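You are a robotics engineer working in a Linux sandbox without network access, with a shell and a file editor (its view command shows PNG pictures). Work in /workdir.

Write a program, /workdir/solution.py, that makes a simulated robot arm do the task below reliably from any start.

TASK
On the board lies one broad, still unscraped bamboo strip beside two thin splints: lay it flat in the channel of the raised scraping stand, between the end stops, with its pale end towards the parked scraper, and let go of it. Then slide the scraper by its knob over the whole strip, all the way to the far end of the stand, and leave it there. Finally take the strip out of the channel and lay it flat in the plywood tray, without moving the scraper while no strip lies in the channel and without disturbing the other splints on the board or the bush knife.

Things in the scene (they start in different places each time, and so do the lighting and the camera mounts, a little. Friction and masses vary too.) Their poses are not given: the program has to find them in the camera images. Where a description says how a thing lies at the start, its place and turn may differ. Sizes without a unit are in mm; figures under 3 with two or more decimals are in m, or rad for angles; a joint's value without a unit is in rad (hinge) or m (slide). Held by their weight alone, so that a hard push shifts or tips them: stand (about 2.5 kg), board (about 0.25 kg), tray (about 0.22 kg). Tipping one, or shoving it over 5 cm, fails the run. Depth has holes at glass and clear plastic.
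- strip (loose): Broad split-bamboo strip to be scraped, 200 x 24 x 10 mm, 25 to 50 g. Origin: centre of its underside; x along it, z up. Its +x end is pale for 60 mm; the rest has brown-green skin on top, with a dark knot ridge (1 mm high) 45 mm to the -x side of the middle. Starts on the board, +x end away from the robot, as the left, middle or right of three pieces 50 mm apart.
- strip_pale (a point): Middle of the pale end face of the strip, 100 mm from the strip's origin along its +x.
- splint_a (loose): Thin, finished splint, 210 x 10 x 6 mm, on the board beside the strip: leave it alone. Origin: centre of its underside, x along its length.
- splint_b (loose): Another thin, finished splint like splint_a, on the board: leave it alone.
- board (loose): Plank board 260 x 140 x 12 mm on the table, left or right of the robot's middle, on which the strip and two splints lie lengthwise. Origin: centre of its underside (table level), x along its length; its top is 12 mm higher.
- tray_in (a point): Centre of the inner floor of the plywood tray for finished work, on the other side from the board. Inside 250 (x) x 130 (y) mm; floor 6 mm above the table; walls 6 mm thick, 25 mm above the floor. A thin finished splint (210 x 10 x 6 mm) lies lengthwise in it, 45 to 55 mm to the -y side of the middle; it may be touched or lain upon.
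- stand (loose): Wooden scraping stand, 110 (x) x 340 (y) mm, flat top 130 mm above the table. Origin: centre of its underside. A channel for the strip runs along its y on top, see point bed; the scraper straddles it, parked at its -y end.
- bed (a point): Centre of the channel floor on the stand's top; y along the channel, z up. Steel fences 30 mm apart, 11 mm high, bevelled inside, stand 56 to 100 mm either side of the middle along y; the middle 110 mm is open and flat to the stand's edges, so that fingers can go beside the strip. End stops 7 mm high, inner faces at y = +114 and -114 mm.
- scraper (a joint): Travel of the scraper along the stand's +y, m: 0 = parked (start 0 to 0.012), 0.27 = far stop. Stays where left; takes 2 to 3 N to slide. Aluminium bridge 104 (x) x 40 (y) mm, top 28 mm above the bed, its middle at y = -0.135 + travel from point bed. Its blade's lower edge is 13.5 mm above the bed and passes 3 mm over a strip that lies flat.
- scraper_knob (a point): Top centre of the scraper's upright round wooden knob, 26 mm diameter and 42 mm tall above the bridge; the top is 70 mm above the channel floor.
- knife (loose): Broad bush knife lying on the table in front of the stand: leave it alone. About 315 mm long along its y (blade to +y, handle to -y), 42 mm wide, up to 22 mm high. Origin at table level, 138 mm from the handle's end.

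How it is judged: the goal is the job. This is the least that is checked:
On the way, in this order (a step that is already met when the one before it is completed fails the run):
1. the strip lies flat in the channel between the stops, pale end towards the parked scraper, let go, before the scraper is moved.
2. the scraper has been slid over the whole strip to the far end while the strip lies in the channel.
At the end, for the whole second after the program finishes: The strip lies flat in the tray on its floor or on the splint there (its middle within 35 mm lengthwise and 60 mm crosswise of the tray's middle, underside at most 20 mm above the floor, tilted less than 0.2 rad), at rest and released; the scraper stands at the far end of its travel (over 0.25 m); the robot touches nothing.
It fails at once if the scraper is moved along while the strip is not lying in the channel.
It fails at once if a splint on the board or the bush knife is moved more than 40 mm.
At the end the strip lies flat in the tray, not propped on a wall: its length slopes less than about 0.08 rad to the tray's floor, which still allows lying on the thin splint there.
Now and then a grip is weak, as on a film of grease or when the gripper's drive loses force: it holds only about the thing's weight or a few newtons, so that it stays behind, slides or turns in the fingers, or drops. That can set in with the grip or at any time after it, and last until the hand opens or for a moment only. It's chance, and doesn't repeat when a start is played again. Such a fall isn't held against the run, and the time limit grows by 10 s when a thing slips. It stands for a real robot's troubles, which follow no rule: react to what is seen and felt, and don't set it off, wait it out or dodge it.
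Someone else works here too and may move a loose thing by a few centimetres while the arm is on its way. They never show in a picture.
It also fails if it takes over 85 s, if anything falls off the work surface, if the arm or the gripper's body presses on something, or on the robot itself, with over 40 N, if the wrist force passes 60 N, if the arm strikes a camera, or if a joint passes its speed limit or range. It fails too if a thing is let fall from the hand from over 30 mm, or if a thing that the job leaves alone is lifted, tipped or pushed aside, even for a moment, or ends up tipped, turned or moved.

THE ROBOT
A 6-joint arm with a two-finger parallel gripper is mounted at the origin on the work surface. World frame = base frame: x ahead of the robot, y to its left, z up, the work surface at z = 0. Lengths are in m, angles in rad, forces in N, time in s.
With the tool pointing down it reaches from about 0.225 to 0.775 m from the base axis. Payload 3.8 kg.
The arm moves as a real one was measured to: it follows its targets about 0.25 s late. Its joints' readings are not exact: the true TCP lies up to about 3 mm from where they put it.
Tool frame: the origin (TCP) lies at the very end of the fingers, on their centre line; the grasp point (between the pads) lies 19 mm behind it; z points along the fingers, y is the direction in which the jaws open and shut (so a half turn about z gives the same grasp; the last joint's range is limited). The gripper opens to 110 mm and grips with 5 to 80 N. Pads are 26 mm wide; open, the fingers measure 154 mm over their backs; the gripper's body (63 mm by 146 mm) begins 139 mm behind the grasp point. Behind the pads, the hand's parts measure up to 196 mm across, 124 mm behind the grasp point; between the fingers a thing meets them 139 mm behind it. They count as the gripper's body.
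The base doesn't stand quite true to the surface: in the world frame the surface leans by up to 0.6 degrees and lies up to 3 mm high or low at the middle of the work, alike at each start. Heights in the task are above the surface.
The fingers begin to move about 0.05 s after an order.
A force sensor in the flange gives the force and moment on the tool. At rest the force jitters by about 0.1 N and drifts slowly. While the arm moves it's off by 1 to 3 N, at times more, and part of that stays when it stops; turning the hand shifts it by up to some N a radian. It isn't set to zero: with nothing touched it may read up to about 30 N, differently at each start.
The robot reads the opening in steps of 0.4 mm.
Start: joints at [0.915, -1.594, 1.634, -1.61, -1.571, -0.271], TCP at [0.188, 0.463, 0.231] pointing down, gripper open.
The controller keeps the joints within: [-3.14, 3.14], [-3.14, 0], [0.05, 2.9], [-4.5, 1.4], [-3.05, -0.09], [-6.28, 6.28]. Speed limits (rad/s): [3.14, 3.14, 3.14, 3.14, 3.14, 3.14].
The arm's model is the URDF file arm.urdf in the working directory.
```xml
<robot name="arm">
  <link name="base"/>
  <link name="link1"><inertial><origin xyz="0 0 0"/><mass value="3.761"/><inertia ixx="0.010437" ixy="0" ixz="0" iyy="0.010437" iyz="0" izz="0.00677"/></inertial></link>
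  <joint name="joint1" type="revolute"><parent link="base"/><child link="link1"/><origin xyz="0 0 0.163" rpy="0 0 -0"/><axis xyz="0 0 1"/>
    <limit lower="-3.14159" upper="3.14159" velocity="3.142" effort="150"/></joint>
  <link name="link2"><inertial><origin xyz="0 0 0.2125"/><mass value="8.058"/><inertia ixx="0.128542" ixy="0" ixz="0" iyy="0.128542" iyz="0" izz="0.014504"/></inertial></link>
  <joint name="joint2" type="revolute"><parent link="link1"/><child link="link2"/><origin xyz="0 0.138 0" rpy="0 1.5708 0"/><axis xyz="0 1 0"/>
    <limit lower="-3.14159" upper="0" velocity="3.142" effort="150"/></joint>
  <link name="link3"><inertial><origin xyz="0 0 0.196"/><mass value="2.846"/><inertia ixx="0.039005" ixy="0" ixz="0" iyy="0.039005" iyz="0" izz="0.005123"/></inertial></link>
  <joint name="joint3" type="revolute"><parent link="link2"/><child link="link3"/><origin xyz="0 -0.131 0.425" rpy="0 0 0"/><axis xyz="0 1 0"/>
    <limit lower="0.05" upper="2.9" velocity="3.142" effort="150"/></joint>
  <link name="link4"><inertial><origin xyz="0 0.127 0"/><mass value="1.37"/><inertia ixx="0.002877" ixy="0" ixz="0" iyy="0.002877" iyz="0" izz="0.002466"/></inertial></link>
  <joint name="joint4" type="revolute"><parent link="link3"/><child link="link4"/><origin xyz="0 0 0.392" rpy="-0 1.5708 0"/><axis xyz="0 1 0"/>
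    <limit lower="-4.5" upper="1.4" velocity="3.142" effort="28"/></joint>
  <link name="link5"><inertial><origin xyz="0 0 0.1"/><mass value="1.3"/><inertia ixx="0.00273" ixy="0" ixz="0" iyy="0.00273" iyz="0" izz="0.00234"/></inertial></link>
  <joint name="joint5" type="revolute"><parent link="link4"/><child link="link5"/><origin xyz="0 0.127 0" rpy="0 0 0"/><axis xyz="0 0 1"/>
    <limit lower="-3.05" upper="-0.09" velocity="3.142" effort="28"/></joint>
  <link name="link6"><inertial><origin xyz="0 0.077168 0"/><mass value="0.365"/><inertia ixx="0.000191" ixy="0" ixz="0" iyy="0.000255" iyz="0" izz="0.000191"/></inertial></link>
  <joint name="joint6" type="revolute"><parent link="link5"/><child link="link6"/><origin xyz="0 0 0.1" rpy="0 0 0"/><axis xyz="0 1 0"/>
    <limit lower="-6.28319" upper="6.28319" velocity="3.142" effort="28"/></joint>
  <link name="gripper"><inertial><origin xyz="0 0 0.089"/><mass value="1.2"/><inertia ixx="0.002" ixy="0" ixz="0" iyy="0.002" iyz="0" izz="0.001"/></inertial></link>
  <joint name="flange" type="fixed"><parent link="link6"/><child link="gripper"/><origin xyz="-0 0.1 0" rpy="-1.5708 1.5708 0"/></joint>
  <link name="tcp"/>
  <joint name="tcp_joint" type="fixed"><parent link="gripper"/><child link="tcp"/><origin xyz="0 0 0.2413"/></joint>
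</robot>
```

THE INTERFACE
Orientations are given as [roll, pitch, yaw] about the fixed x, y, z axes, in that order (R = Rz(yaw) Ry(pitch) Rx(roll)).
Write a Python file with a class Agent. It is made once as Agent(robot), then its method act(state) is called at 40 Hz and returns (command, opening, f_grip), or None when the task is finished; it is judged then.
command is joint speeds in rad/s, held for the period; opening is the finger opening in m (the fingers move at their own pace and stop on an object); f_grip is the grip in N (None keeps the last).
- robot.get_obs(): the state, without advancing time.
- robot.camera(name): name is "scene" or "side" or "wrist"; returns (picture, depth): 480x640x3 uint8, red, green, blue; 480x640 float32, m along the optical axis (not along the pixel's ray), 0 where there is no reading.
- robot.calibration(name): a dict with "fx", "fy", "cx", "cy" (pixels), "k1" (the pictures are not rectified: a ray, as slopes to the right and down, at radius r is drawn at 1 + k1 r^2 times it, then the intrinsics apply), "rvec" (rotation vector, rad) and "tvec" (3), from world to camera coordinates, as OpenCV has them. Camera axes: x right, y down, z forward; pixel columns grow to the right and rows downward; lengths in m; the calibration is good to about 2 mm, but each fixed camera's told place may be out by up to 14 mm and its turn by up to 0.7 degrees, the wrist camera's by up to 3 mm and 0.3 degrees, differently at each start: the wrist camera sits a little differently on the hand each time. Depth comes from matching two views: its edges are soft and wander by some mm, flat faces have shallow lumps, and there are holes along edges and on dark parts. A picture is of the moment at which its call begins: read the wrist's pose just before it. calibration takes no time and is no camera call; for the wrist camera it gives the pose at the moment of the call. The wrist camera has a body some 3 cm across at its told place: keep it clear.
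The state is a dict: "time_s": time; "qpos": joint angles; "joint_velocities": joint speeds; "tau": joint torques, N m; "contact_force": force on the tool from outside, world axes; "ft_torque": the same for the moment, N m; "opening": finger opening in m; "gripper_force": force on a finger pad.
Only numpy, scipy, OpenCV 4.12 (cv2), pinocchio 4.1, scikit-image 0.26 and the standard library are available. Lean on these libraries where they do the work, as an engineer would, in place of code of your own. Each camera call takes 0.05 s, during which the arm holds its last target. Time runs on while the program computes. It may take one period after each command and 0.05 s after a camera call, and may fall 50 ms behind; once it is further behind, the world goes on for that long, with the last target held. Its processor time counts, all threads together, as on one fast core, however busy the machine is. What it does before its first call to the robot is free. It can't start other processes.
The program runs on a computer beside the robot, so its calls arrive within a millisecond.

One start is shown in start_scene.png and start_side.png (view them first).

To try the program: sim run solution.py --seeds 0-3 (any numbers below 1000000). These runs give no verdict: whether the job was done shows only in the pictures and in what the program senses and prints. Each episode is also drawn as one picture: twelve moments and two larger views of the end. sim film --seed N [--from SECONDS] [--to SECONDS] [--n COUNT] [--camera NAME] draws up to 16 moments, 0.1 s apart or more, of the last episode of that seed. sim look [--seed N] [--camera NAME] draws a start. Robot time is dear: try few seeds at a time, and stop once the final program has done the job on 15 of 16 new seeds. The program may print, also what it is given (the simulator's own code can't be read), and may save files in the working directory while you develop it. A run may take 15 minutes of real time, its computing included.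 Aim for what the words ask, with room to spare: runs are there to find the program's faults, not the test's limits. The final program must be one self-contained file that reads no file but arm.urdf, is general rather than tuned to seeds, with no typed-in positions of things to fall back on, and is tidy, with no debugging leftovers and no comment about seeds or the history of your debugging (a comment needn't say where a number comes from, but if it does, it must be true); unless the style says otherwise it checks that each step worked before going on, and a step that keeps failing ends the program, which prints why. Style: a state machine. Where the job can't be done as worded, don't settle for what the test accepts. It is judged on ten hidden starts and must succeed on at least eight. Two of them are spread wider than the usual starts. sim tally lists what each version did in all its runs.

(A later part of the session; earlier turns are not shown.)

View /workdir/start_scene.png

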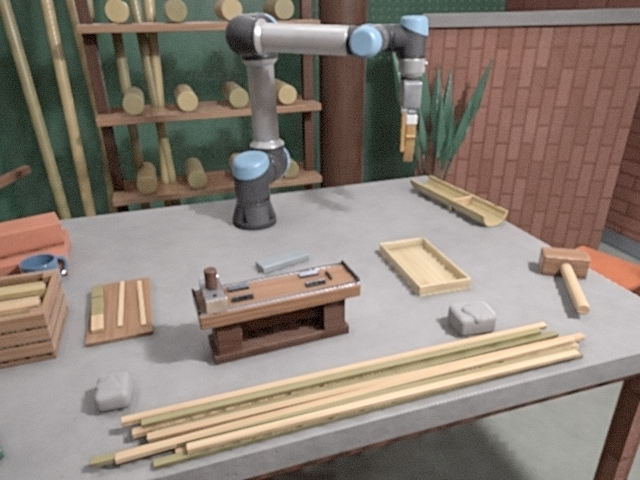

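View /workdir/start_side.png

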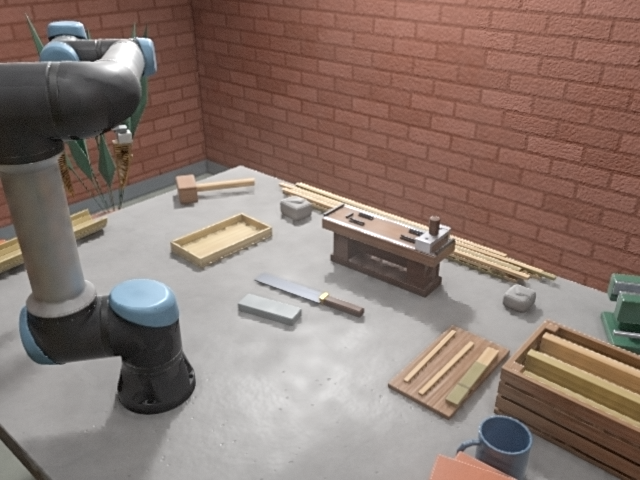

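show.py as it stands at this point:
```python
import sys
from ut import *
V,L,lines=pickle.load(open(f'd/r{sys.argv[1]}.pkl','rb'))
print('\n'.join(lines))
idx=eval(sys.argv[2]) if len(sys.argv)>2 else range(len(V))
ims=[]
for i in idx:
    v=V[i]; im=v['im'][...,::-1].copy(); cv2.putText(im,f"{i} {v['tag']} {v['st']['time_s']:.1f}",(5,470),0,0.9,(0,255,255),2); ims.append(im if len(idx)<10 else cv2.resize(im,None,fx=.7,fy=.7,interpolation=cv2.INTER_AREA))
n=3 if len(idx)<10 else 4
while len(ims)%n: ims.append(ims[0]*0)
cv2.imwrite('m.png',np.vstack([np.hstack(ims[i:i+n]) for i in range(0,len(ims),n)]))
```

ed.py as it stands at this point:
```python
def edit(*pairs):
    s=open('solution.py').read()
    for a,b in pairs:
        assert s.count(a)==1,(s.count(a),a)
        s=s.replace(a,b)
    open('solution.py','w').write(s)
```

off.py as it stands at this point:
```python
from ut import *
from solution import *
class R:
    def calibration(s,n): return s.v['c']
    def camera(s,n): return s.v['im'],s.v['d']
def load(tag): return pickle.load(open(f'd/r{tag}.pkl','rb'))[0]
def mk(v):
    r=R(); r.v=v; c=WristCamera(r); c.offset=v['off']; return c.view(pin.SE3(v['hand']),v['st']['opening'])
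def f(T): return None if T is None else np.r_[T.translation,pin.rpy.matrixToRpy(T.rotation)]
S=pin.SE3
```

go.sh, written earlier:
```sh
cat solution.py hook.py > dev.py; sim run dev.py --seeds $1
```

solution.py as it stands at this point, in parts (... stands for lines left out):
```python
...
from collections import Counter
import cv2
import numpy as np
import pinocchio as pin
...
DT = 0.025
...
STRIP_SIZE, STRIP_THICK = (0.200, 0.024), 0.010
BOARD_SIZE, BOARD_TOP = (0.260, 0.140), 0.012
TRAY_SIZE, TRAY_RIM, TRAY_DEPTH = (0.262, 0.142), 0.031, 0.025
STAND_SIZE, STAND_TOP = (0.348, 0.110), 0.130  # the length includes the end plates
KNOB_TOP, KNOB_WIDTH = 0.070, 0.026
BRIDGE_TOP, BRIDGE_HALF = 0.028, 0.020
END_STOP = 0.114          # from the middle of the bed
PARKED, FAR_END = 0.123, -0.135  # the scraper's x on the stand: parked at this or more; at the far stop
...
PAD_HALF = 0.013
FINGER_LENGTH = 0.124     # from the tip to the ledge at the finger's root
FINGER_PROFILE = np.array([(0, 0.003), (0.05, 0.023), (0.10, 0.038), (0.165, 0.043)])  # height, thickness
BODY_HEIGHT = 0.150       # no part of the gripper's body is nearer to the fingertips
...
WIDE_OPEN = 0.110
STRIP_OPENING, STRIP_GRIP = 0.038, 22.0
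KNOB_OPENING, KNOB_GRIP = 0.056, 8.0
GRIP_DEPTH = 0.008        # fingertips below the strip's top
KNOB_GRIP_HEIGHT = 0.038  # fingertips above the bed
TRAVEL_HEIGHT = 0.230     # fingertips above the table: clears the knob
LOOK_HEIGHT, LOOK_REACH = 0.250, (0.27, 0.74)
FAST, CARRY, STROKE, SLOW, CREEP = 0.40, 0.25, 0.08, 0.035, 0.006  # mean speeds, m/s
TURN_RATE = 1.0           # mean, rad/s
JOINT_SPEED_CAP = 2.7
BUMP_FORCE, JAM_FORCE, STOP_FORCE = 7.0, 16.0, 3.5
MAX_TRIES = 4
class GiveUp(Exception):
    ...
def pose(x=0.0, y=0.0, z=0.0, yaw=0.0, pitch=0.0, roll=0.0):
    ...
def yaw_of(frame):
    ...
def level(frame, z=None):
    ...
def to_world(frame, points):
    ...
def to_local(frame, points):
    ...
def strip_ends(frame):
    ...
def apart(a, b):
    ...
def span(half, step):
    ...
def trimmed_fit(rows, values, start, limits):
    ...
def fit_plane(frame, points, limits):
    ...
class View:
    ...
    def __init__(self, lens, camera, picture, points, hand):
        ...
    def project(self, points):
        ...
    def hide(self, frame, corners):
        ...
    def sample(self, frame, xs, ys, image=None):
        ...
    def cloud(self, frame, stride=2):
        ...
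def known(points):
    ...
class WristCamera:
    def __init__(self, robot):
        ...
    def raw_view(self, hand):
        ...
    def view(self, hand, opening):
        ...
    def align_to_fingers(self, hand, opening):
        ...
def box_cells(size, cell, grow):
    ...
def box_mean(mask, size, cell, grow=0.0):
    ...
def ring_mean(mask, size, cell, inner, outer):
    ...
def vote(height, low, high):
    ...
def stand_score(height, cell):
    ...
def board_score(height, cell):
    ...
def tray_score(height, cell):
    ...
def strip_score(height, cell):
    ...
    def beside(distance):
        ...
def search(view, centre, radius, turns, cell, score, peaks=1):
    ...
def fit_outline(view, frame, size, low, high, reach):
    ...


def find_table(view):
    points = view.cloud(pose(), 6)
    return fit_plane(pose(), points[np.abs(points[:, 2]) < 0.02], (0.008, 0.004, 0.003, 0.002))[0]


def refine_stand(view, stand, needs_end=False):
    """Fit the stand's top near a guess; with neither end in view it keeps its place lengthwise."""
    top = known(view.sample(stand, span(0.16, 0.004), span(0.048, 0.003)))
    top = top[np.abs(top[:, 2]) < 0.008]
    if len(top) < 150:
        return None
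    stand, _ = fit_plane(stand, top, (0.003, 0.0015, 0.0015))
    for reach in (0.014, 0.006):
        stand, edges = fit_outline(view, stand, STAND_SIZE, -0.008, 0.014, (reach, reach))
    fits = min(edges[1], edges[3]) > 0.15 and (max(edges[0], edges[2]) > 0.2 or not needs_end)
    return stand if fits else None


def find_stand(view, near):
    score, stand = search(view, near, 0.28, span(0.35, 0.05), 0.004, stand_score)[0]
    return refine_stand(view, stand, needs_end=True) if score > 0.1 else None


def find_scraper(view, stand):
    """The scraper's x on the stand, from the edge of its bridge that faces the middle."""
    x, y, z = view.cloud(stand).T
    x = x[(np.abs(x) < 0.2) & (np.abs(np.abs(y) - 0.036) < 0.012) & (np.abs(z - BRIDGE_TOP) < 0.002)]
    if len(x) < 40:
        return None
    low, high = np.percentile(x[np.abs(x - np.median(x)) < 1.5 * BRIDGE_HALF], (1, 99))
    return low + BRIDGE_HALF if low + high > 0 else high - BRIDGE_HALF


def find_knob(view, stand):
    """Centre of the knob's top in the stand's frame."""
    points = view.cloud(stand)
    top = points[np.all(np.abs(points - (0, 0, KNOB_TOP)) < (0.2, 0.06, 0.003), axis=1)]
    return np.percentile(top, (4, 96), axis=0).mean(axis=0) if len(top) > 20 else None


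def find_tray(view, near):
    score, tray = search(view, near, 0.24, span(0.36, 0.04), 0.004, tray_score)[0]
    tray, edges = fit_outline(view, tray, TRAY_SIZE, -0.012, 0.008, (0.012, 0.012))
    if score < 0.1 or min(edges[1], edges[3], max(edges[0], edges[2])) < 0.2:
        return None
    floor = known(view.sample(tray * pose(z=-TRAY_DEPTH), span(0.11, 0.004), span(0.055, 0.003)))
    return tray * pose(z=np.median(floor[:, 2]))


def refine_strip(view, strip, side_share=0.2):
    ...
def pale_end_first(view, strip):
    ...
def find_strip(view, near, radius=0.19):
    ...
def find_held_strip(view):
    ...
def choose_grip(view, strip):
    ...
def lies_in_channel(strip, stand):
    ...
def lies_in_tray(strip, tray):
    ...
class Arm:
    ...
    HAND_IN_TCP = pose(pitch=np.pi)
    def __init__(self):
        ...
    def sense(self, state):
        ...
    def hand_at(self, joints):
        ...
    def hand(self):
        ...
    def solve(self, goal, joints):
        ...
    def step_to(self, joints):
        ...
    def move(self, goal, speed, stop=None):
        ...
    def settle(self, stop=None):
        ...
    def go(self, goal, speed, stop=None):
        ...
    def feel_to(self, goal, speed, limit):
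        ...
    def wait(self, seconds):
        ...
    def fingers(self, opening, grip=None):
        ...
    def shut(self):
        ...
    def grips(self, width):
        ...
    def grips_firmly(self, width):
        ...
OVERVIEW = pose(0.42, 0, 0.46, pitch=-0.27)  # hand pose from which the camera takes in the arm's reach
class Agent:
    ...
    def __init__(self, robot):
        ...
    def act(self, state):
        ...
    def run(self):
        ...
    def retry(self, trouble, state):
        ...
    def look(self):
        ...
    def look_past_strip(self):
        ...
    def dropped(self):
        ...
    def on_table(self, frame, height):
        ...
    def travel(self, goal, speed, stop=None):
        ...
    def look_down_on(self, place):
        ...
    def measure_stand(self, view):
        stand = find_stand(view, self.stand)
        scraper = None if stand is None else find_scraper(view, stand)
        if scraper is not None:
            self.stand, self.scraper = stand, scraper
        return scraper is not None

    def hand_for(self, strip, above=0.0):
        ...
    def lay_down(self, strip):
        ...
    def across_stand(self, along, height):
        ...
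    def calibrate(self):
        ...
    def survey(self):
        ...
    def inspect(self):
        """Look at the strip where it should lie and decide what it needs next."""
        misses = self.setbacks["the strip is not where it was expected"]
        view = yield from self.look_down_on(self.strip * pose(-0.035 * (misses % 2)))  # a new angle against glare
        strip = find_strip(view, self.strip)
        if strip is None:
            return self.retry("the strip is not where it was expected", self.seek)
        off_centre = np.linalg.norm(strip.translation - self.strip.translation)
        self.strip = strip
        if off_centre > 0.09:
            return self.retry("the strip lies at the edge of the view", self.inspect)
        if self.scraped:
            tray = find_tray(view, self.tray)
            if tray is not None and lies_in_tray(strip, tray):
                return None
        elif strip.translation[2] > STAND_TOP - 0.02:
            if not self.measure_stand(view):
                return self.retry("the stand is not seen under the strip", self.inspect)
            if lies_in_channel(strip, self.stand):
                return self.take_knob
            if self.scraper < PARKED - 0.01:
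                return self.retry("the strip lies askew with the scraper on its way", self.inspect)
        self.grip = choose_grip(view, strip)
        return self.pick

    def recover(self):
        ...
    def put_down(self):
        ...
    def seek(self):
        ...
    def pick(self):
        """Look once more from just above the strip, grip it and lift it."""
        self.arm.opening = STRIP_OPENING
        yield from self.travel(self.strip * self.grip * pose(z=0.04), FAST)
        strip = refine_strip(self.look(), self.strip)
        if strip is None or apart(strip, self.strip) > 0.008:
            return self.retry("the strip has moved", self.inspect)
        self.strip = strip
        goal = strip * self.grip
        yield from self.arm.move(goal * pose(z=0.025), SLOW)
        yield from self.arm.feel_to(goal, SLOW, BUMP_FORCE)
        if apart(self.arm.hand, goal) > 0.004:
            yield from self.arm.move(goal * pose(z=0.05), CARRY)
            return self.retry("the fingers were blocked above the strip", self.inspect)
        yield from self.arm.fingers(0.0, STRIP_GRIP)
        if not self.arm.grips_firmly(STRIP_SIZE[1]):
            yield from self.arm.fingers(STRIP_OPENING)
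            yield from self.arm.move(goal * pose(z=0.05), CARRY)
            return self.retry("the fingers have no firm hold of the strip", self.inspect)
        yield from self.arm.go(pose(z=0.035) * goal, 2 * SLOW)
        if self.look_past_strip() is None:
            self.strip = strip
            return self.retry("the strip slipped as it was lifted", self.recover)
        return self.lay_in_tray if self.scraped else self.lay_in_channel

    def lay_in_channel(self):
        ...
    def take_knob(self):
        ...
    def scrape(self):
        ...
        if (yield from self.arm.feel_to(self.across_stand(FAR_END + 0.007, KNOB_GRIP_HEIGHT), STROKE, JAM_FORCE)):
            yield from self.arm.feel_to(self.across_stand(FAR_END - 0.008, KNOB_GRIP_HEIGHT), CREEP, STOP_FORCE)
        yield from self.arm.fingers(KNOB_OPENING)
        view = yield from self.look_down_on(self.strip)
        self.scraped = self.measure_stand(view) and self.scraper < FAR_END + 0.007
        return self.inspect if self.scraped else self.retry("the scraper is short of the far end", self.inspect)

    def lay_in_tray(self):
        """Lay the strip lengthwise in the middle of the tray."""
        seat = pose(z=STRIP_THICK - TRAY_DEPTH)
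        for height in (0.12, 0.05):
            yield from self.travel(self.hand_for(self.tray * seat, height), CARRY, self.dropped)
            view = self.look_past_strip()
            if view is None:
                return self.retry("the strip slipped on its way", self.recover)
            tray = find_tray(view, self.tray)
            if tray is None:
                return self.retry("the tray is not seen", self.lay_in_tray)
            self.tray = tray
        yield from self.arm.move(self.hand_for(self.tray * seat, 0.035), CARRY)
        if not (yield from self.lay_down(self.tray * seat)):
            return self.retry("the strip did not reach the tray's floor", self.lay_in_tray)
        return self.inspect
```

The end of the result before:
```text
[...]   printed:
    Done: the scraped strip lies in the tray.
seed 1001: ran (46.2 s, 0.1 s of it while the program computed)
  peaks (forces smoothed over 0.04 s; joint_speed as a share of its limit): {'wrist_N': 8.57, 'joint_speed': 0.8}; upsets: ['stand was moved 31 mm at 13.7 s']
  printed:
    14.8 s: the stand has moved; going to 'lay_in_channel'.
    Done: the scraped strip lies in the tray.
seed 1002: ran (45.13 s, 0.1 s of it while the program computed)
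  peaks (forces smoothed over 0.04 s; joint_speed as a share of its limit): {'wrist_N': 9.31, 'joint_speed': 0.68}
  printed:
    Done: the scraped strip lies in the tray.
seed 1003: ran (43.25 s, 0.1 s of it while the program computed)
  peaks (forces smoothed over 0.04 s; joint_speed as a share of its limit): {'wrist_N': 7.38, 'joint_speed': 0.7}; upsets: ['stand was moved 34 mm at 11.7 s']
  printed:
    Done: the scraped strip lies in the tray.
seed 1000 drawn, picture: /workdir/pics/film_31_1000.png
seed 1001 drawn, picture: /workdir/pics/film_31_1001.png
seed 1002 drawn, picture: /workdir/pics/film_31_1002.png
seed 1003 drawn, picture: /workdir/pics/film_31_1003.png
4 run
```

```bash
cd /workdir; sim run solution.py --seeds 1004-1009
```

```text
seed 1004: ran (42.68 s, 0.1 s of it while the program computed)
  peaks (forces smoothed over 0.04 s; joint_speed as a share of its limit): {'wrist_N': 8.43, 'joint_speed': 0.75}; upsets: ['stand was moved 32 mm at 11.5 s']
  printed:
    Done: the scraped strip lies in the tray.
seed 1005: ran (44.04 s, 0.09 s of it while the program computed)
  peaks (forces smoothed over 0.04 s; joint_speed as a share of its limit): {'wrist_N': 7.83, 'joint_speed': 0.69}
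  printed:
    Done: the scraped strip lies in the tray.
seed 1006: ran (18.95 s, 0.1 s of it while the program computed)
  peaks (forces smoothed over 0.04 s; joint_speed as a share of its limit): {'wrist_N': 2.95, 'joint_speed': 0.73}; upsets: ['stand was moved 27 mm at 13.4 s']
  printed:
    14.5 s: the stand has moved; going to 'lay_in_channel'.
    15.1 s: the stand is not seen; going to 'lay_in_channel'.
    15.9 s: the stand is not seen; going to 'lay_in_channel'.
    16.8 s: the stand is not seen; going to 'lay_in_channel'.
    Stopped in state 'lay_in_channel': the stand is not seen, 4 times.
seed 1007: ran (43.6 s, 0.1 s of it while the program computed)
  peaks (forces smoothed over 0.04 s; joint_speed as a share of its limit): {'wrist_N': 7.23, 'joint_speed': 0.75}; upsets: ['stand was moved 19 mm at 12.0 s']
  printed:
    Done: the scraped strip lies in the tray.
seed 1008: ran (43.24 s, 0.09 s of it while the program computed)
  peaks (forces smoothed over 0.04 s; joint_speed as a share of its limit): {'wrist_N': 7.88, 'joint_speed': 0.79}; upsets: ['stand was moved 19 mm at 11.7 s']
  printed:
    Done: the scraped strip lies in the tray.
seed 1009: ran (44.11 s, 0.11 s of it while the program computed)
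  peaks (forces smoothed over 0.04 s; joint_speed as a share of its limit): {'wrist_N': 10.81, 'joint_speed': 0.75}; upsets: ['stand was moved 32 mm at 12.0 s']
  printed:
    Done: the scraped strip lies in the tray.
seed 1004 drawn, picture: /workdir/pics/film_37_1004.png
seed 1005 drawn, picture: /workdir/pics/film_37_1005.png
seed 1006 drawn, picture: /workdir/pics/film_37_1006.png
seed 1007 drawn, picture: /workdir/pics/film_37_1007.png
seed 1008 drawn, picture: /workdir/pics/film_37_1008.png
seed 1009 drawn, picture: /workdir/pics/film_37_1009.png
6 run
```

```bash
cd /workdir; sim film --seed 1006 --from 13.2 --to 17.6 --n 8 --camera wrist; sh go.sh 1006 | tee o.txt; ls -t pics | head -3
```

```text
picture: /workdir/pics/part_1_1006.png
seed 1006: ran (46.13 s, 0.11 s of it while the program computed)
  peaks (forces smoothed over 0.04 s; joint_speed as a share of its limit): {'wrist_N': 7.26, 'joint_speed': 0.72}; upsets: ['stand was moved 27 mm at 13.4 s']
  printed:
    tag 88278 off [ 0.0022  0.001  -0.003 ] stand [ 0.6759 -0.0463  0.1307  0.0023 -0.0039 -1.5118] tray [ 0.4351  0.3719  0.0295 -0.0039 -0.0023  0.059 ] board [ 0.4099 -0.2518  0.0228 -0.0045 -0.0008  0.419 ]
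      held [-0.001   0.0078 -0.0003]
    14.5 s: the stand has moved; going to 'lay_in_channel'.
      in stand [-0.0043  0.0002  0.01   -0.0018  0.0046  0.0011] knob 0.13737094501157382
      in stand [-0.0049 -0.      0.01   -0.0103  0.0033 -0.001 ] knob -0.13402601376805573
      held [-0.0005  0.008   0.002 ]
      in tray [ 0.0003  0.0009 -0.0153  0.0083  0.0047 -0.0018]
    Done: the scraped strip lies in the tray.
seed 1006 drawn, picture: /workdir/pics/film_38_1006.png
1 run
film_38_1006.png
part_1_1006.png
film_37_1009.png
```

View /workdir/pics/part_1_1006.png

```bash
cd /workdir; python3 t2.py 88278; python3 show.py 88278 "[5,6,7]" >/dev/null
```

View /workdir/m.png

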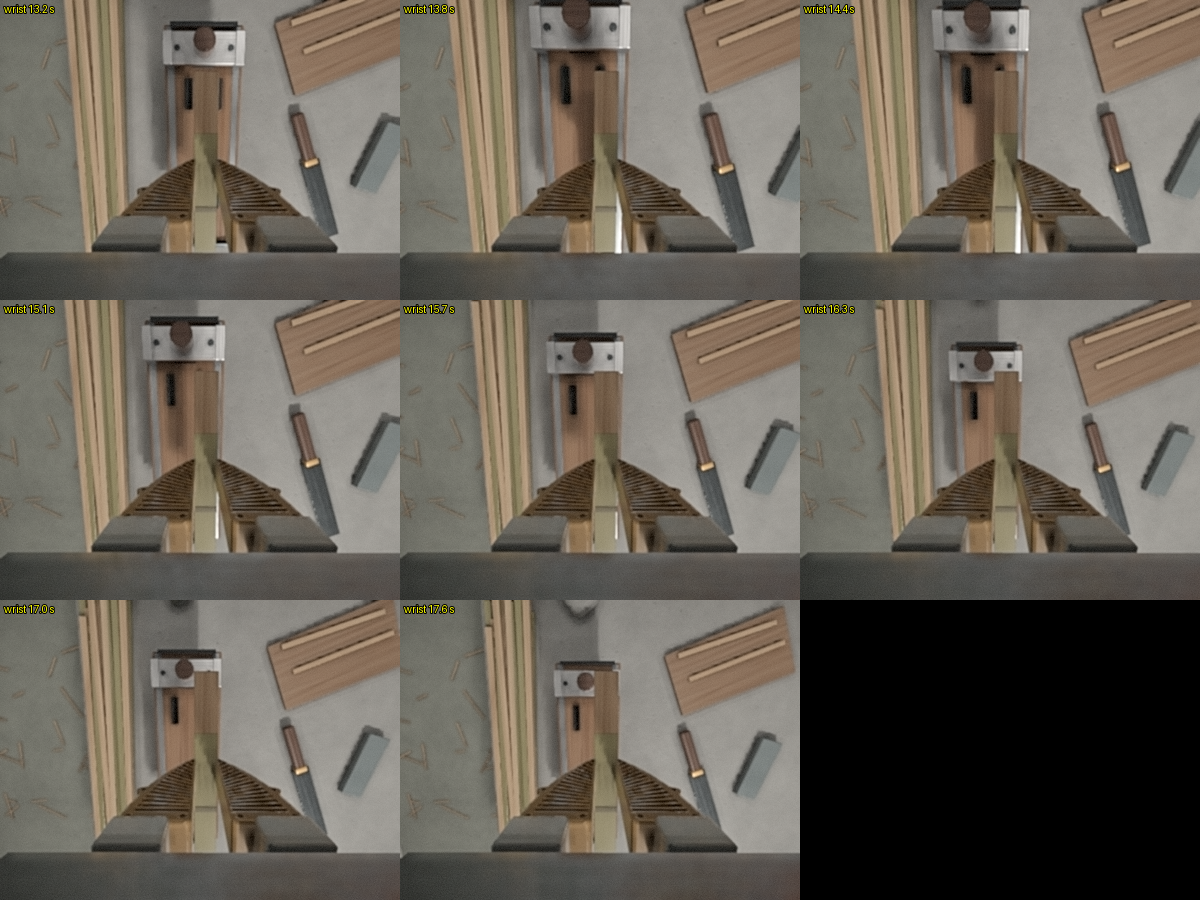

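```text
88278 survey [0.9  0.   0.91 0.11 0.83 0.  ]
  inspect [ -0.198   0.651 148.337  -0.067   0.699 132.048] grip [ 0.    -0.008] edges [1. 1. 1. 1.] 
  stand 0.35 [0.96 0.54 0.   0.49] [ 0.6792 -0.0447  0.1307  0.0018 -0.0052 -1.5204] 0.13587473262986757
  stand 0.39 [0.   0.51 0.   0.41] [ 0.7043 -0.0434  0.1306  0.0075 -0.0071 -1.499 ] 0.14297993239825782
  stand 0.38 [0.96 0.57 0.   0.17] [ 0.7037 -0.0503  0.1305  0.0078 -0.0065 -1.5019] 0.1359036050724123
  stand 0.37 [0.45 0.5  0.   0.46] [ 0.7062 -0.0508  0.1307  0.0012 -0.0069 -1.5208] 0.13552094567128098
  stand 0.37 [0.   0.44 0.   0.4 ] [ 0.7053 -0.0427  0.131   0.0025 -0.0032 -1.5145] 0.1433248226326726
  inspect [ -0.202   0.643 158.123  -0.059   0.745 149.144] grip [ 0.    -0.008] edges [1. 1. 1. 1.] 0.13737094501157382
  inspect [ -0.2     0.644 158.92   -0.058   0.746 147.123] grip [ 0.    -0.008] edges [1. 1. 1. 1.] -0.13331887039305582
  tray 0.28 [1.   0.64 0.   0.59] [ 0.4339  0.377   0.0298 -0.0038 -0.0024  0.0307]
  tray 0.26 [0.98 0.58 0.   0.56] [ 0.4338  0.3766  0.03   -0.0038 -0.0024  0.033 ]
  inspect [ -0.201   0.646 147.941  -0.067   0.708 133.46 ] grip [ 0.    -0.008] edges [1.   0.99 1.   1.  ]
```

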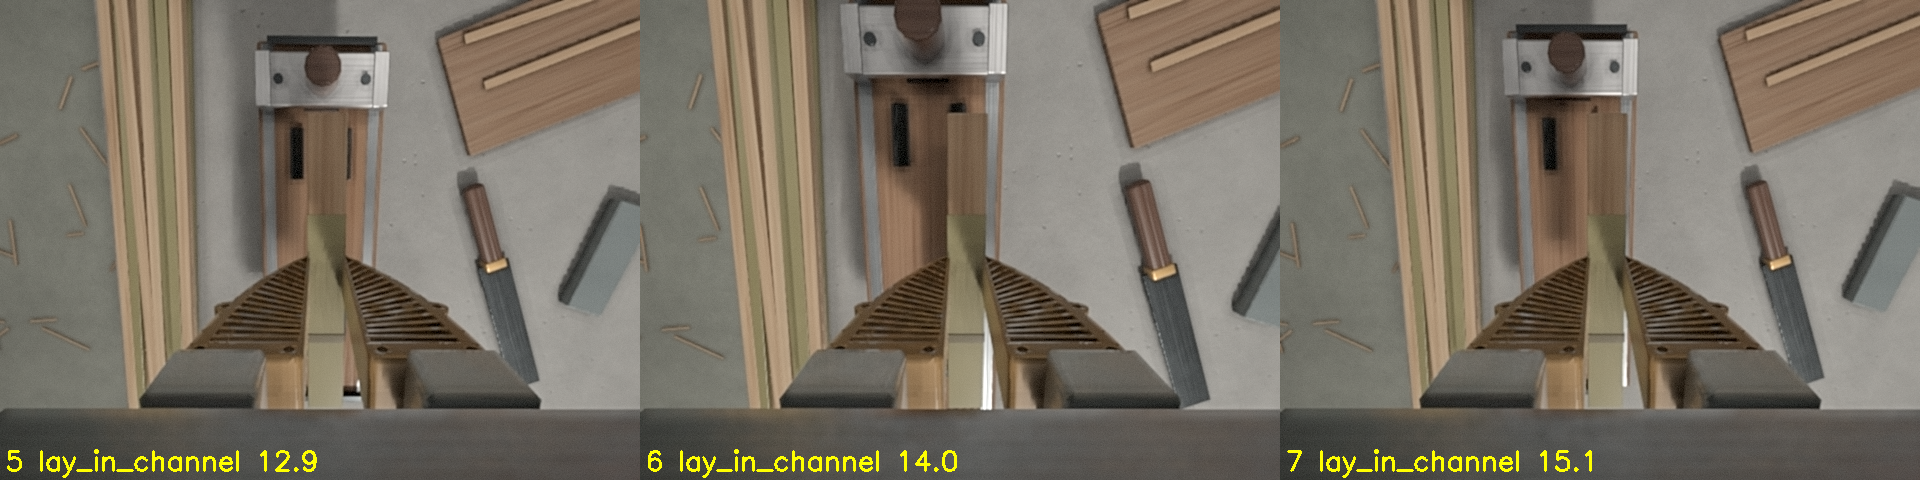

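```bash
cd /workdir; python3 - <<'E'
from ed import edit
s=open('solution.py').read()
def between(a,b): return s[s.index(a):s.index(b)]
edit(
(between("def find_stand(","def find_scraper"),""),
("def refine_stand(",'''def find_again(view, last, pattern):
    """Rough pose of a thing that may have been shifted; its last pose if nothing like it is in view."""
    score, thing = search(view, last, 0.28, span(0.36, 0.04), 0.004, pattern)[0]
    return thing if score > 0.1 else last


def refine_stand('''),
("""def find_tray(view, near):
    score, tray = search(view, near, 0.24, span(0.36, 0.04), 0.004, tray_score)[0]
""",'''def refine_tray(view, tray):
    """Fit the tray's rim and floor near a guess; None if too little of the rim is there."""
'''),
("if score < 0.1 or min(edges","if min(edges"),
("""        stand = find_stand(view, self.stand)
""",'''        """Update stand and scraper; if that fails, a rough pose is kept to aim the next look."""
        self.stand = find_again(view, self.stand, stand_score)
        stand = refine_stand(view, self.stand, needs_end=True)
'''),
("""            tray = find_tray(view, self.tray)
            if tray is not None and""","""            tray = refine_tray(view, find_again(view, self.tray, tray_score))
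            if tray is not None and"""),
("""            tray = find_tray(view, self.tray)
""","""            self.tray = find_again(view, self.tray, tray_score)
            tray = refine_tray(view, self.tray)
"""),
)
E
cat > t4.py <<'E'
# emulate nudges offline: shift the prior and the strip's shadow against the saved views
from off import *
import glob
g=np.random.default_rng(0); E={'stand':[],'tray':[]}
for fn in glob.glob('d/r*.pkl'):
    V=load(fn[3:-4])
    for tag,k,pat,ref in (('lay_in_channel','stand',stand_score,lambda w,t:refine_stand(w,t,True)),('lay_in_tray','tray',tray_score,refine_tray)):
        for v in [v for v in V if v['tag']==tag and v['st']['gripper_force']>5][:1]:
            w=mk(v); h=find_held_strip(w); box=[(x,y,z) for x in(-.1,.1) for y in (-.012,.012) for z in (0,-.01)]; w.hide(w.hand*h,box)
            T=ref(w,find_again(w,S(v[k]),pat)); P=w.points.copy()
            for _ in range(10):
                a=g.uniform(0,6.3); d=pose(.035*np.cos(a),.035*np.sin(a),yaw=g.uniform(-.1,.1))
                w.points=P.copy(); w.hide(w.hand*pose(*(d.translation*.67))*h,box)
                r=find_again(w,T*d,pat); t=ref(w,r); E[k].append((apart(r,T),np.nan if t is None else apart(t,T)))
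for k,e in E.items():
    e=np.array(e); print(k,len(e),'rough',np.percentile(e[:,0],[50,95,100]),'fine',np.nanpercentile(e[:,1],[50,95,100]),'refused',np.isnan(e[:,1]).mean())
E
python3 t4.py; sim run solution.py --seeds 1006,2000-2003
```

```text
stand 200 rough [0.0029 0.0063 0.0085] fine [0.0004 0.0028 0.0048] refused 0.33
tray 170 rough [0.0033 0.0057 0.007 ] fine [0.0004 0.001  0.0013] refused 0.0058823529411764705
seed 1006: ran (47.13 s, 0.1 s of it while the program computed)
  peaks (forces smoothed over 0.04 s; joint_speed as a share of its limit): {'wrist_N': 7.3, 'joint_speed': 0.73}; upsets: ['stand was moved 27 mm at 13.4 s']
  printed:
    14.5 s: the stand has moved; going to 'lay_in_channel'.
    15.1 s: the stand is not seen; going to 'lay_in_channel'.
    Done: the scraped strip lies in the tray.
seed 2000: ran (44.0 s, 0.1 s of it while the program computed)
  peaks (forces smoothed over 0.04 s; joint_speed as a share of its limit): {'wrist_N': 7.16, 'joint_speed': 0.64}; upsets: ['stand was moved 18 mm at 12.4 s']
  printed:
    Done: the scraped strip lies in the tray.
seed 2001: ran (43.5 s, 0.1 s of it while the program computed)
  peaks (forces smoothed over 0.04 s; joint_speed as a share of its limit): {'wrist_N': 8.2, 'joint_speed': 0.76}
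  printed:
    Done: the scraped strip lies in the tray.
seed 2002: ran (42.95 s, 0.1 s of it while the program computed)
  peaks (forces smoothed over 0.04 s; joint_speed as a share of its limit): {'wrist_N': 7.46, 'joint_speed': 0.77}
  printed:
    Done: the scraped strip lies in the tray.
seed 2003: ran (44.04 s, 0.09 s of it while the program computed)
  peaks (forces smoothed over 0.04 s; joint_speed as a share of its limit): {'wrist_N': 7.57, 'joint_speed': 0.7}
  printed:
    Done: the scraped strip lies in the tray.
seed 1006 drawn, picture: /workdir/pics/film_43_1006.png
seed 2000 drawn, picture: /workdir/pics/film_43_2000.png
seed 2001 drawn, picture: /workdir/pics/film_43_2001.png
seed 2002 drawn, picture: /workdir/pics/film_43_2002.png
seed 2003 drawn, picture: /workdir/pics/film_43_2003.png
5 run
```

```bash
cd /workdir; sim run solution.py --seeds 2004-2009 | grep -v drawn
```

```text
seed 2004: ran (43.68 s, 0.11 s of it while the program computed)
  peaks (forces smoothed over 0.04 s; joint_speed as a share of its limit): {'wrist_N': 7.08, 'joint_speed': 0.77}; upsets: ['stand was moved 35 mm at 11.6 s']
  printed:
    Done: the scraped strip lies in the tray.
seed 2005: ran (45.3 s, 0.1 s of it while the program computed)
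  peaks (forces smoothed over 0.04 s; joint_speed as a share of its limit): {'wrist_N': 7.67, 'joint_speed': 0.79}; upsets: ['stand was moved 27 mm at 13.1 s']
  printed:
    14.0 s: the stand has moved; going to 'lay_in_channel'.
    Done: the scraped strip lies in the tray.
seed 2006: ran (43.43 s, 0.11 s of it while the program computed)
  peaks (forces smoothed over 0.04 s; joint_speed as a share of its limit): {'wrist_N': 7.88, 'joint_speed': 0.74}; upsets: ['stand was moved 24 mm at 11.9 s']
  printed:
    Done: the scraped strip lies in the tray.
seed 2007: ran (48.71 s, 0.11 s of it while the program computed)
  peaks (forces smoothed over 0.04 s; joint_speed as a share of its limit): {'wrist_N': 7.23, 'joint_speed': 0.73}; upsets: ['stand was moved 34 mm at 11.9 s']
  printed:
    34.2 s: the fingers have no firm hold of the strip; going to 'inspect'.
    Done: the scraped strip lies in the tray.
seed 2008: ran (43.97 s, 0.09 s of it while the program computed)
  peaks (forces smoothed over 0.04 s; joint_speed as a share of its limit): {'wrist_N': 7.08, 'joint_speed': 0.63}
  printed:
    Done: the scraped strip lies in the tray.
seed 2009: ran (45.32 s, 0.09 s of it while the program computed)
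  peaks (forces smoothed over 0.04 s; joint_speed as a share of its limit): {'wrist_N': 9.74, 'joint_speed': 0.8}; upsets: ['stand was moved 31 mm at 11.9 s']
  printed:
    Done: the scraped strip lies in the tray.
6 run
```

```bash
cd /workdir; sim run solution.py --seeds 2010-2015 | grep -v drawn; python3 -c "
import cv2,glob,numpy as np
ims=[]
for s in range(2000,2016):
    im=cv2.imread(glob.glob(f'pics/film_*_{s}.png')[0])[675:]; im=cv2.resize(im,(960,360),interpolation=cv2.INTER_AREA); cv2.putText(im,str(s),(5,350),0,.8,(0,255,255),2); ims.append(im)
for n,k in (('m.png',0),('m2.png',8)): cv2.imwrite(n,np.vstack([np.hstack(ims[i:i+2]) for i in range(k,k+8,2)]))
"; sim tally
```

View /workdir/m.png

View /workdir/m2.png

```text
seed 2010: ran (47.78 s, 0.11 s of it while the program computed)
  peaks (forces smoothed over 0.04 s; joint_speed as a share of its limit): {'wrist_N': 8.03, 'joint_speed': 0.77}
  printed:
    33.4 s: the fingers have no firm hold of the strip; going to 'inspect'.
    Done: the scraped strip lies in the tray.
seed 2011: ran (46.51 s, 0.11 s of it while the program computed)
  peaks (forces smoothed over 0.04 s; joint_speed as a share of its limit): {'wrist_N': 8.18, 'joint_speed': 0.79}; upsets: ['stand was moved 30 mm at 13.2 s']
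  printed:
    14.1 s: the stand has moved; going to 'lay_in_channel'.
    14.7 s: the stand is not seen; going to 'lay_in_channel'.
    Done: the scraped strip lies in the tray.
seed 2012: ran (43.81 s, 0.11 s of it while the program computed)
  peaks (forces smoothed over 0.04 s; joint_speed as a share of its limit): {'wrist_N': 7.55, 'joint_speed': 0.68}
  printed:
    Done: the scraped strip lies in the tray.
seed 2013: ran (43.3 s, 0.1 s of it while the program computed)
  peaks (forces smoothed over 0.04 s; joint_speed as a share of its limit): {'wrist_N': 6.76, 'joint_speed': 0.7}; upsets: ['stand was moved 24 mm at 11.8 s']
  printed:
    Done: the scraped strip lies in the tray.
seed 2014: ran (43.66 s, 0.11 s of it while the program computed)
  peaks (forces smoothed over 0.04 s; joint_speed as a share of its limit): {'wrist_N': 7.16, 'joint_speed': 0.74}; upsets: ['stand was moved 28 mm at 12.0 s']
  printed:
    Done: the scraped strip lies in the tray.
seed 2015: ran (43.29 s, 0.09 s of it while the program computed)
  peaks (forces smoothed over 0.04 s; joint_speed as a share of its limit): {'wrist_N': 7.5, 'joint_speed': 0.7}; upsets: ['stand was moved 31 mm at 11.8 s']
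  printed:
    Done: the scraped strip lies in the tray.
6 run
version 1, probe.py: 1 runs, on seeds 0; peak wrist force 0 N, highest fall 0 mm, largest shift of a thing to be left alone 3 mm
version 2, probe2.py: 1 runs, on seeds 0; peak wrist force 2 N, highest fall 0 mm, largest shift of a thing to be left alone 4 mm
version 3, dev.py: 1 runs, on seeds 0; peak wrist force 14 N, highest fall 0 mm, largest shift of a thing to be left alone 4 mm
version 4, dev.py: 2 runs, on seeds 0-1; peak wrist force 7 N, highest fall 0 mm, largest shift of a thing to be left alone 4 mm
version 5, dev.py: 6 runs, on seeds 2-7; peak wrist force 18 N, highest fall 0 mm, largest shift of a thing to be left alone 4 mm
version 6, dev.py: 6 runs, on seeds 8-13; peak wrist force 8 N, highest fall 0 mm, largest shift of a thing to be left alone 4 mm
version 7, devdrop.py: 8 runs, on seeds 14-21; peak wrist force 10 N, highest fall 187 mm, largest shift of a thing to be left alone 35 mm
version 8, devdrop.py: 2 runs, on seeds 18,21; peak wrist force 8 N, highest fall 61 mm, largest shift of a thing to be left alone 4 mm
version 9, solution.py: 10 runs, on seeds 1000-1009; peak wrist force 11 N, highest fall 0 mm, largest shift of a thing to be left alone 4 mm
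version 10, dev.py: 1 runs, on seeds 1006; peak wrist force 7 N, highest fall 0 mm, largest shift of a thing to be left alone 4 mm
version 11, solution.py as it stands: 17 runs, on seeds 1006,2000-2015; peak wrist force 10 N, highest fall 0 mm, largest shift of a thing to be left alone 4 mm
```

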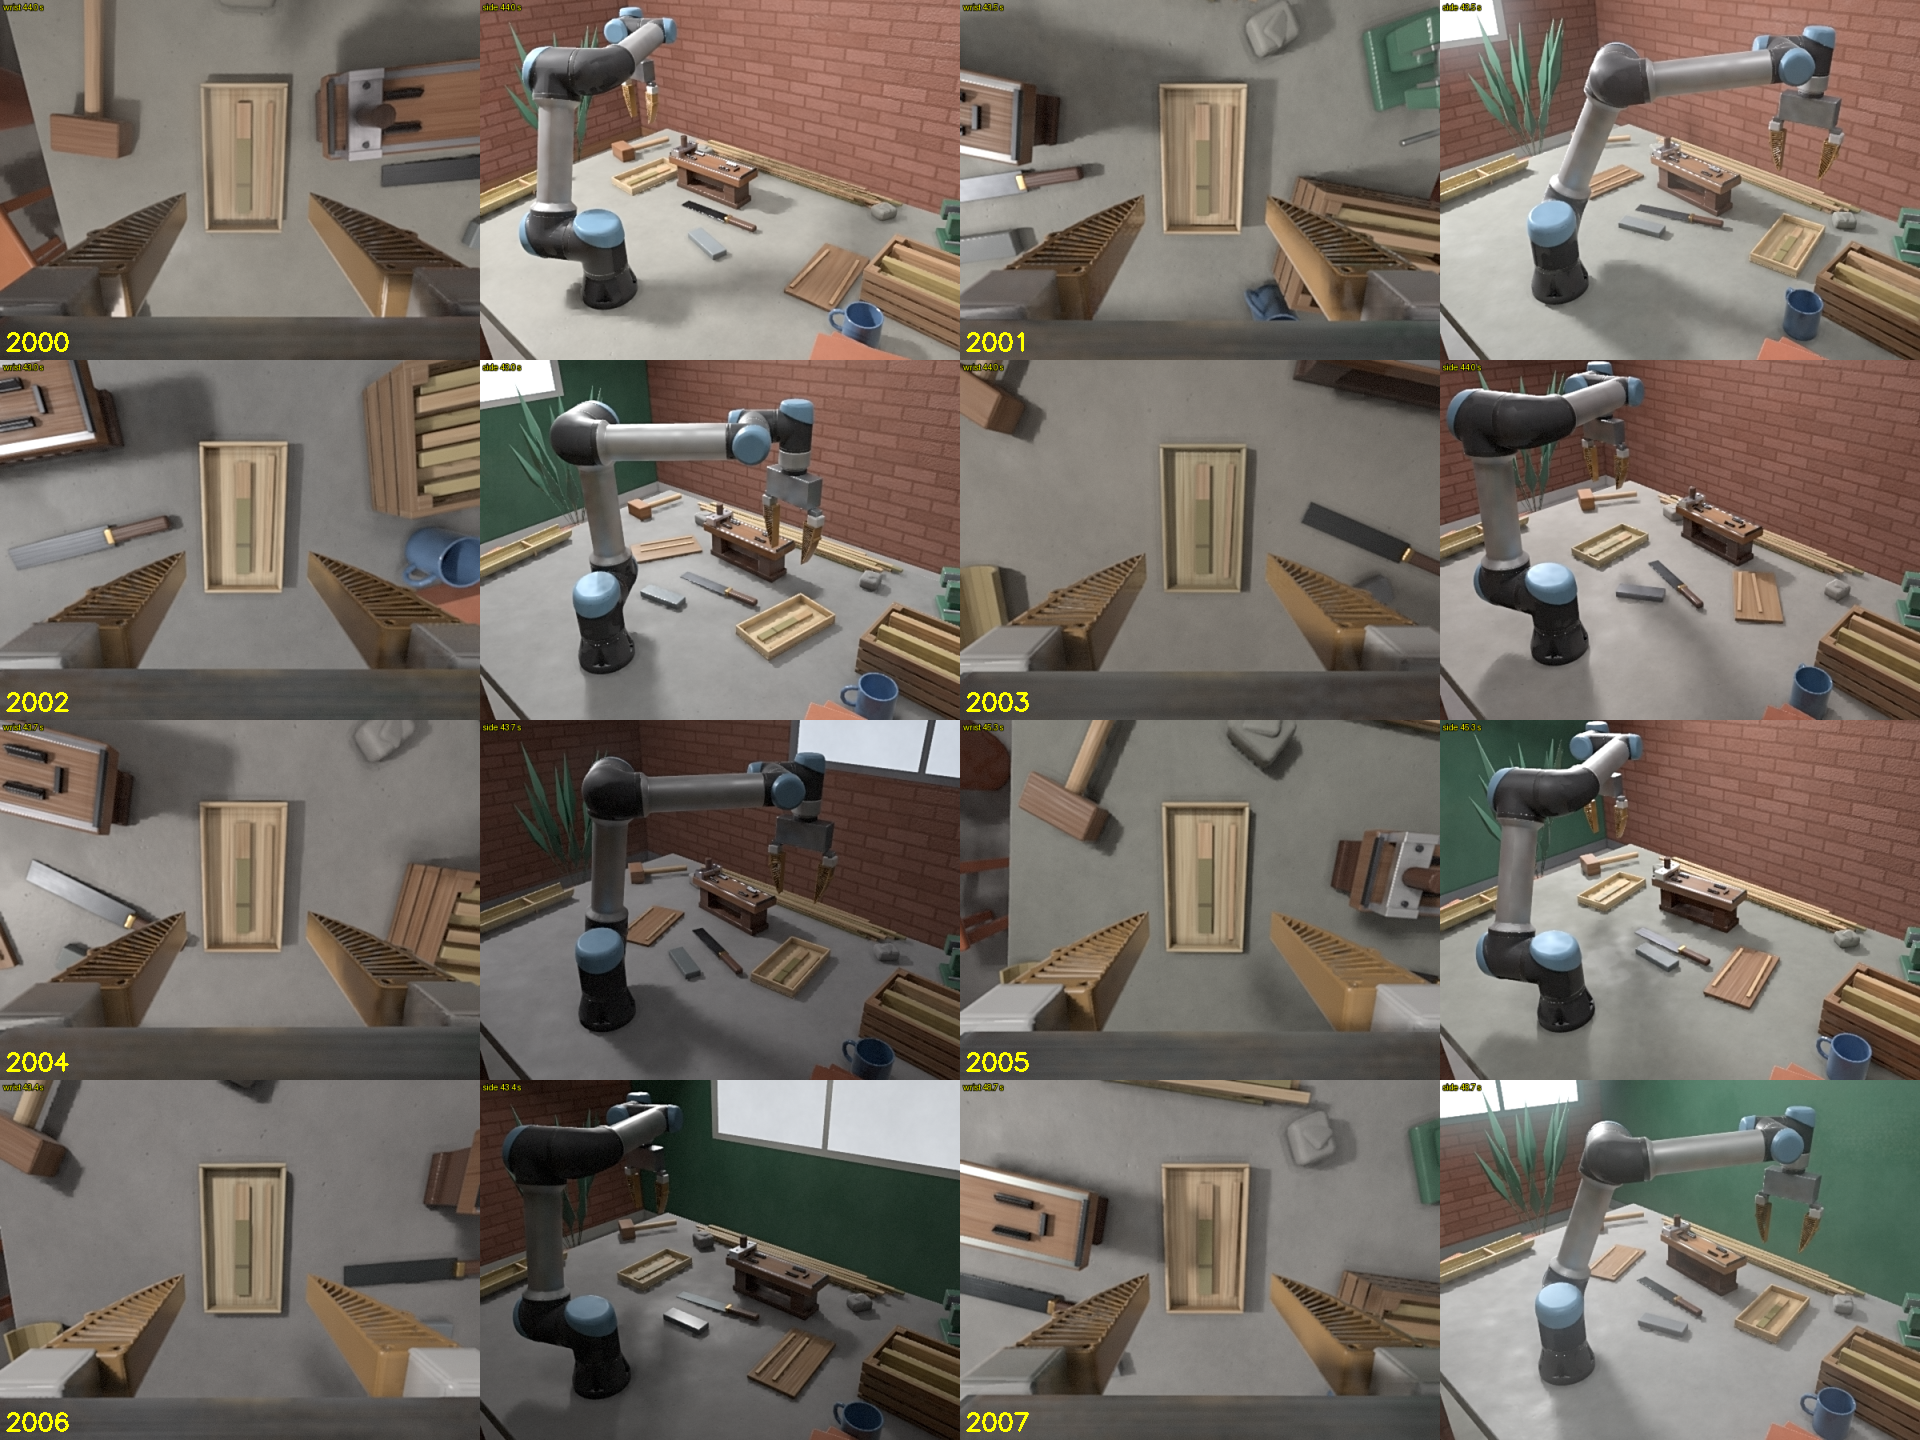

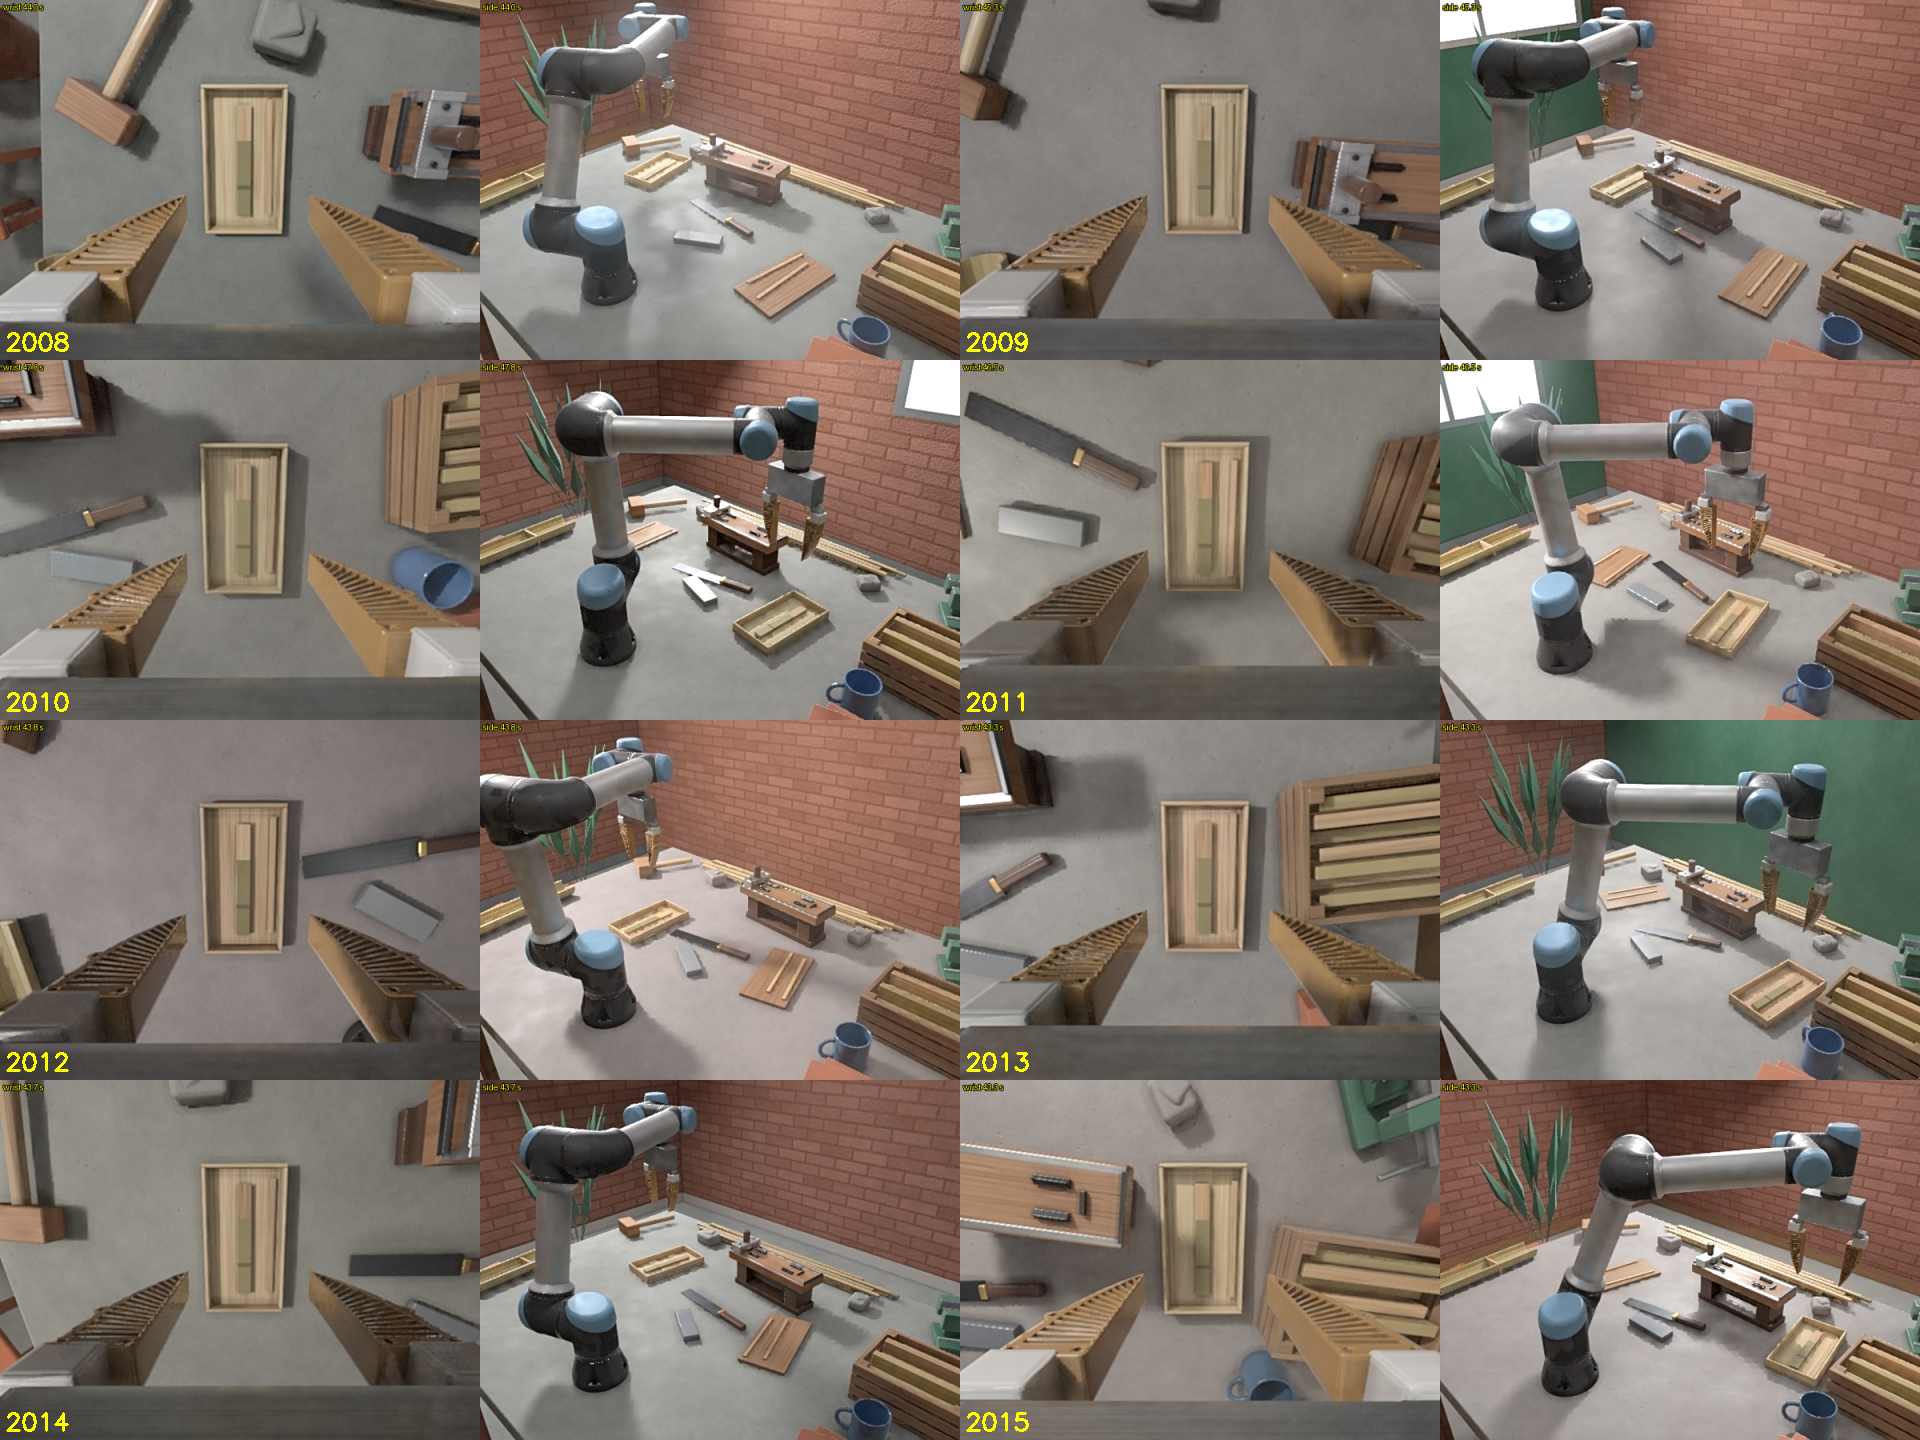

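```bash
cd /workdir; wc -l solution.py; grep -niE "seed|debug|pickle|todo|open\(|^import|^from|print\(" solution.py; python3 - <<'E'
import ast,re
s=open('solution.py').read(); t=ast.parse(s)
n={x.name for x in ast.walk(t) if isinstance(x,ast.FunctionDef)}|set(re.findall(r'\b[A-Z][A-Z_]{2,}\b',s))
print('used once:',[k for k in n if len(re.findall(r'\b'+k+r'\b',s))<2])
E
mkdir -p scratch; mv probe*.py a1.py t[1-4].py t2.out tr.py pk.py ut.py off.py show.py land.py mont.py ed.py hook.py drop.py dev*.py go.sh o.txt m.png m2.png d scratch/; ls
```

```text
849 solution.py
10:from collections import Counter
12:import cv2
13:import numpy as np
14:import pinocchio as pin
581:            print("Done: the scraped strip lies in the tray.")
583:            print(f"Stopped in state '{state.__name__}': {reason}.")
589:        print(f"{self.arm.state['time_s']:.1f} s: {trouble}; going to '{state.__name__}'.")
used once: ['TCP', 'LOCAL_WORLD_ALIGNED', 'BORDER_CONSTANT', 'act']
arm.urdf
pics
scratch
solution.py
start_scene.png
start_side.png
```

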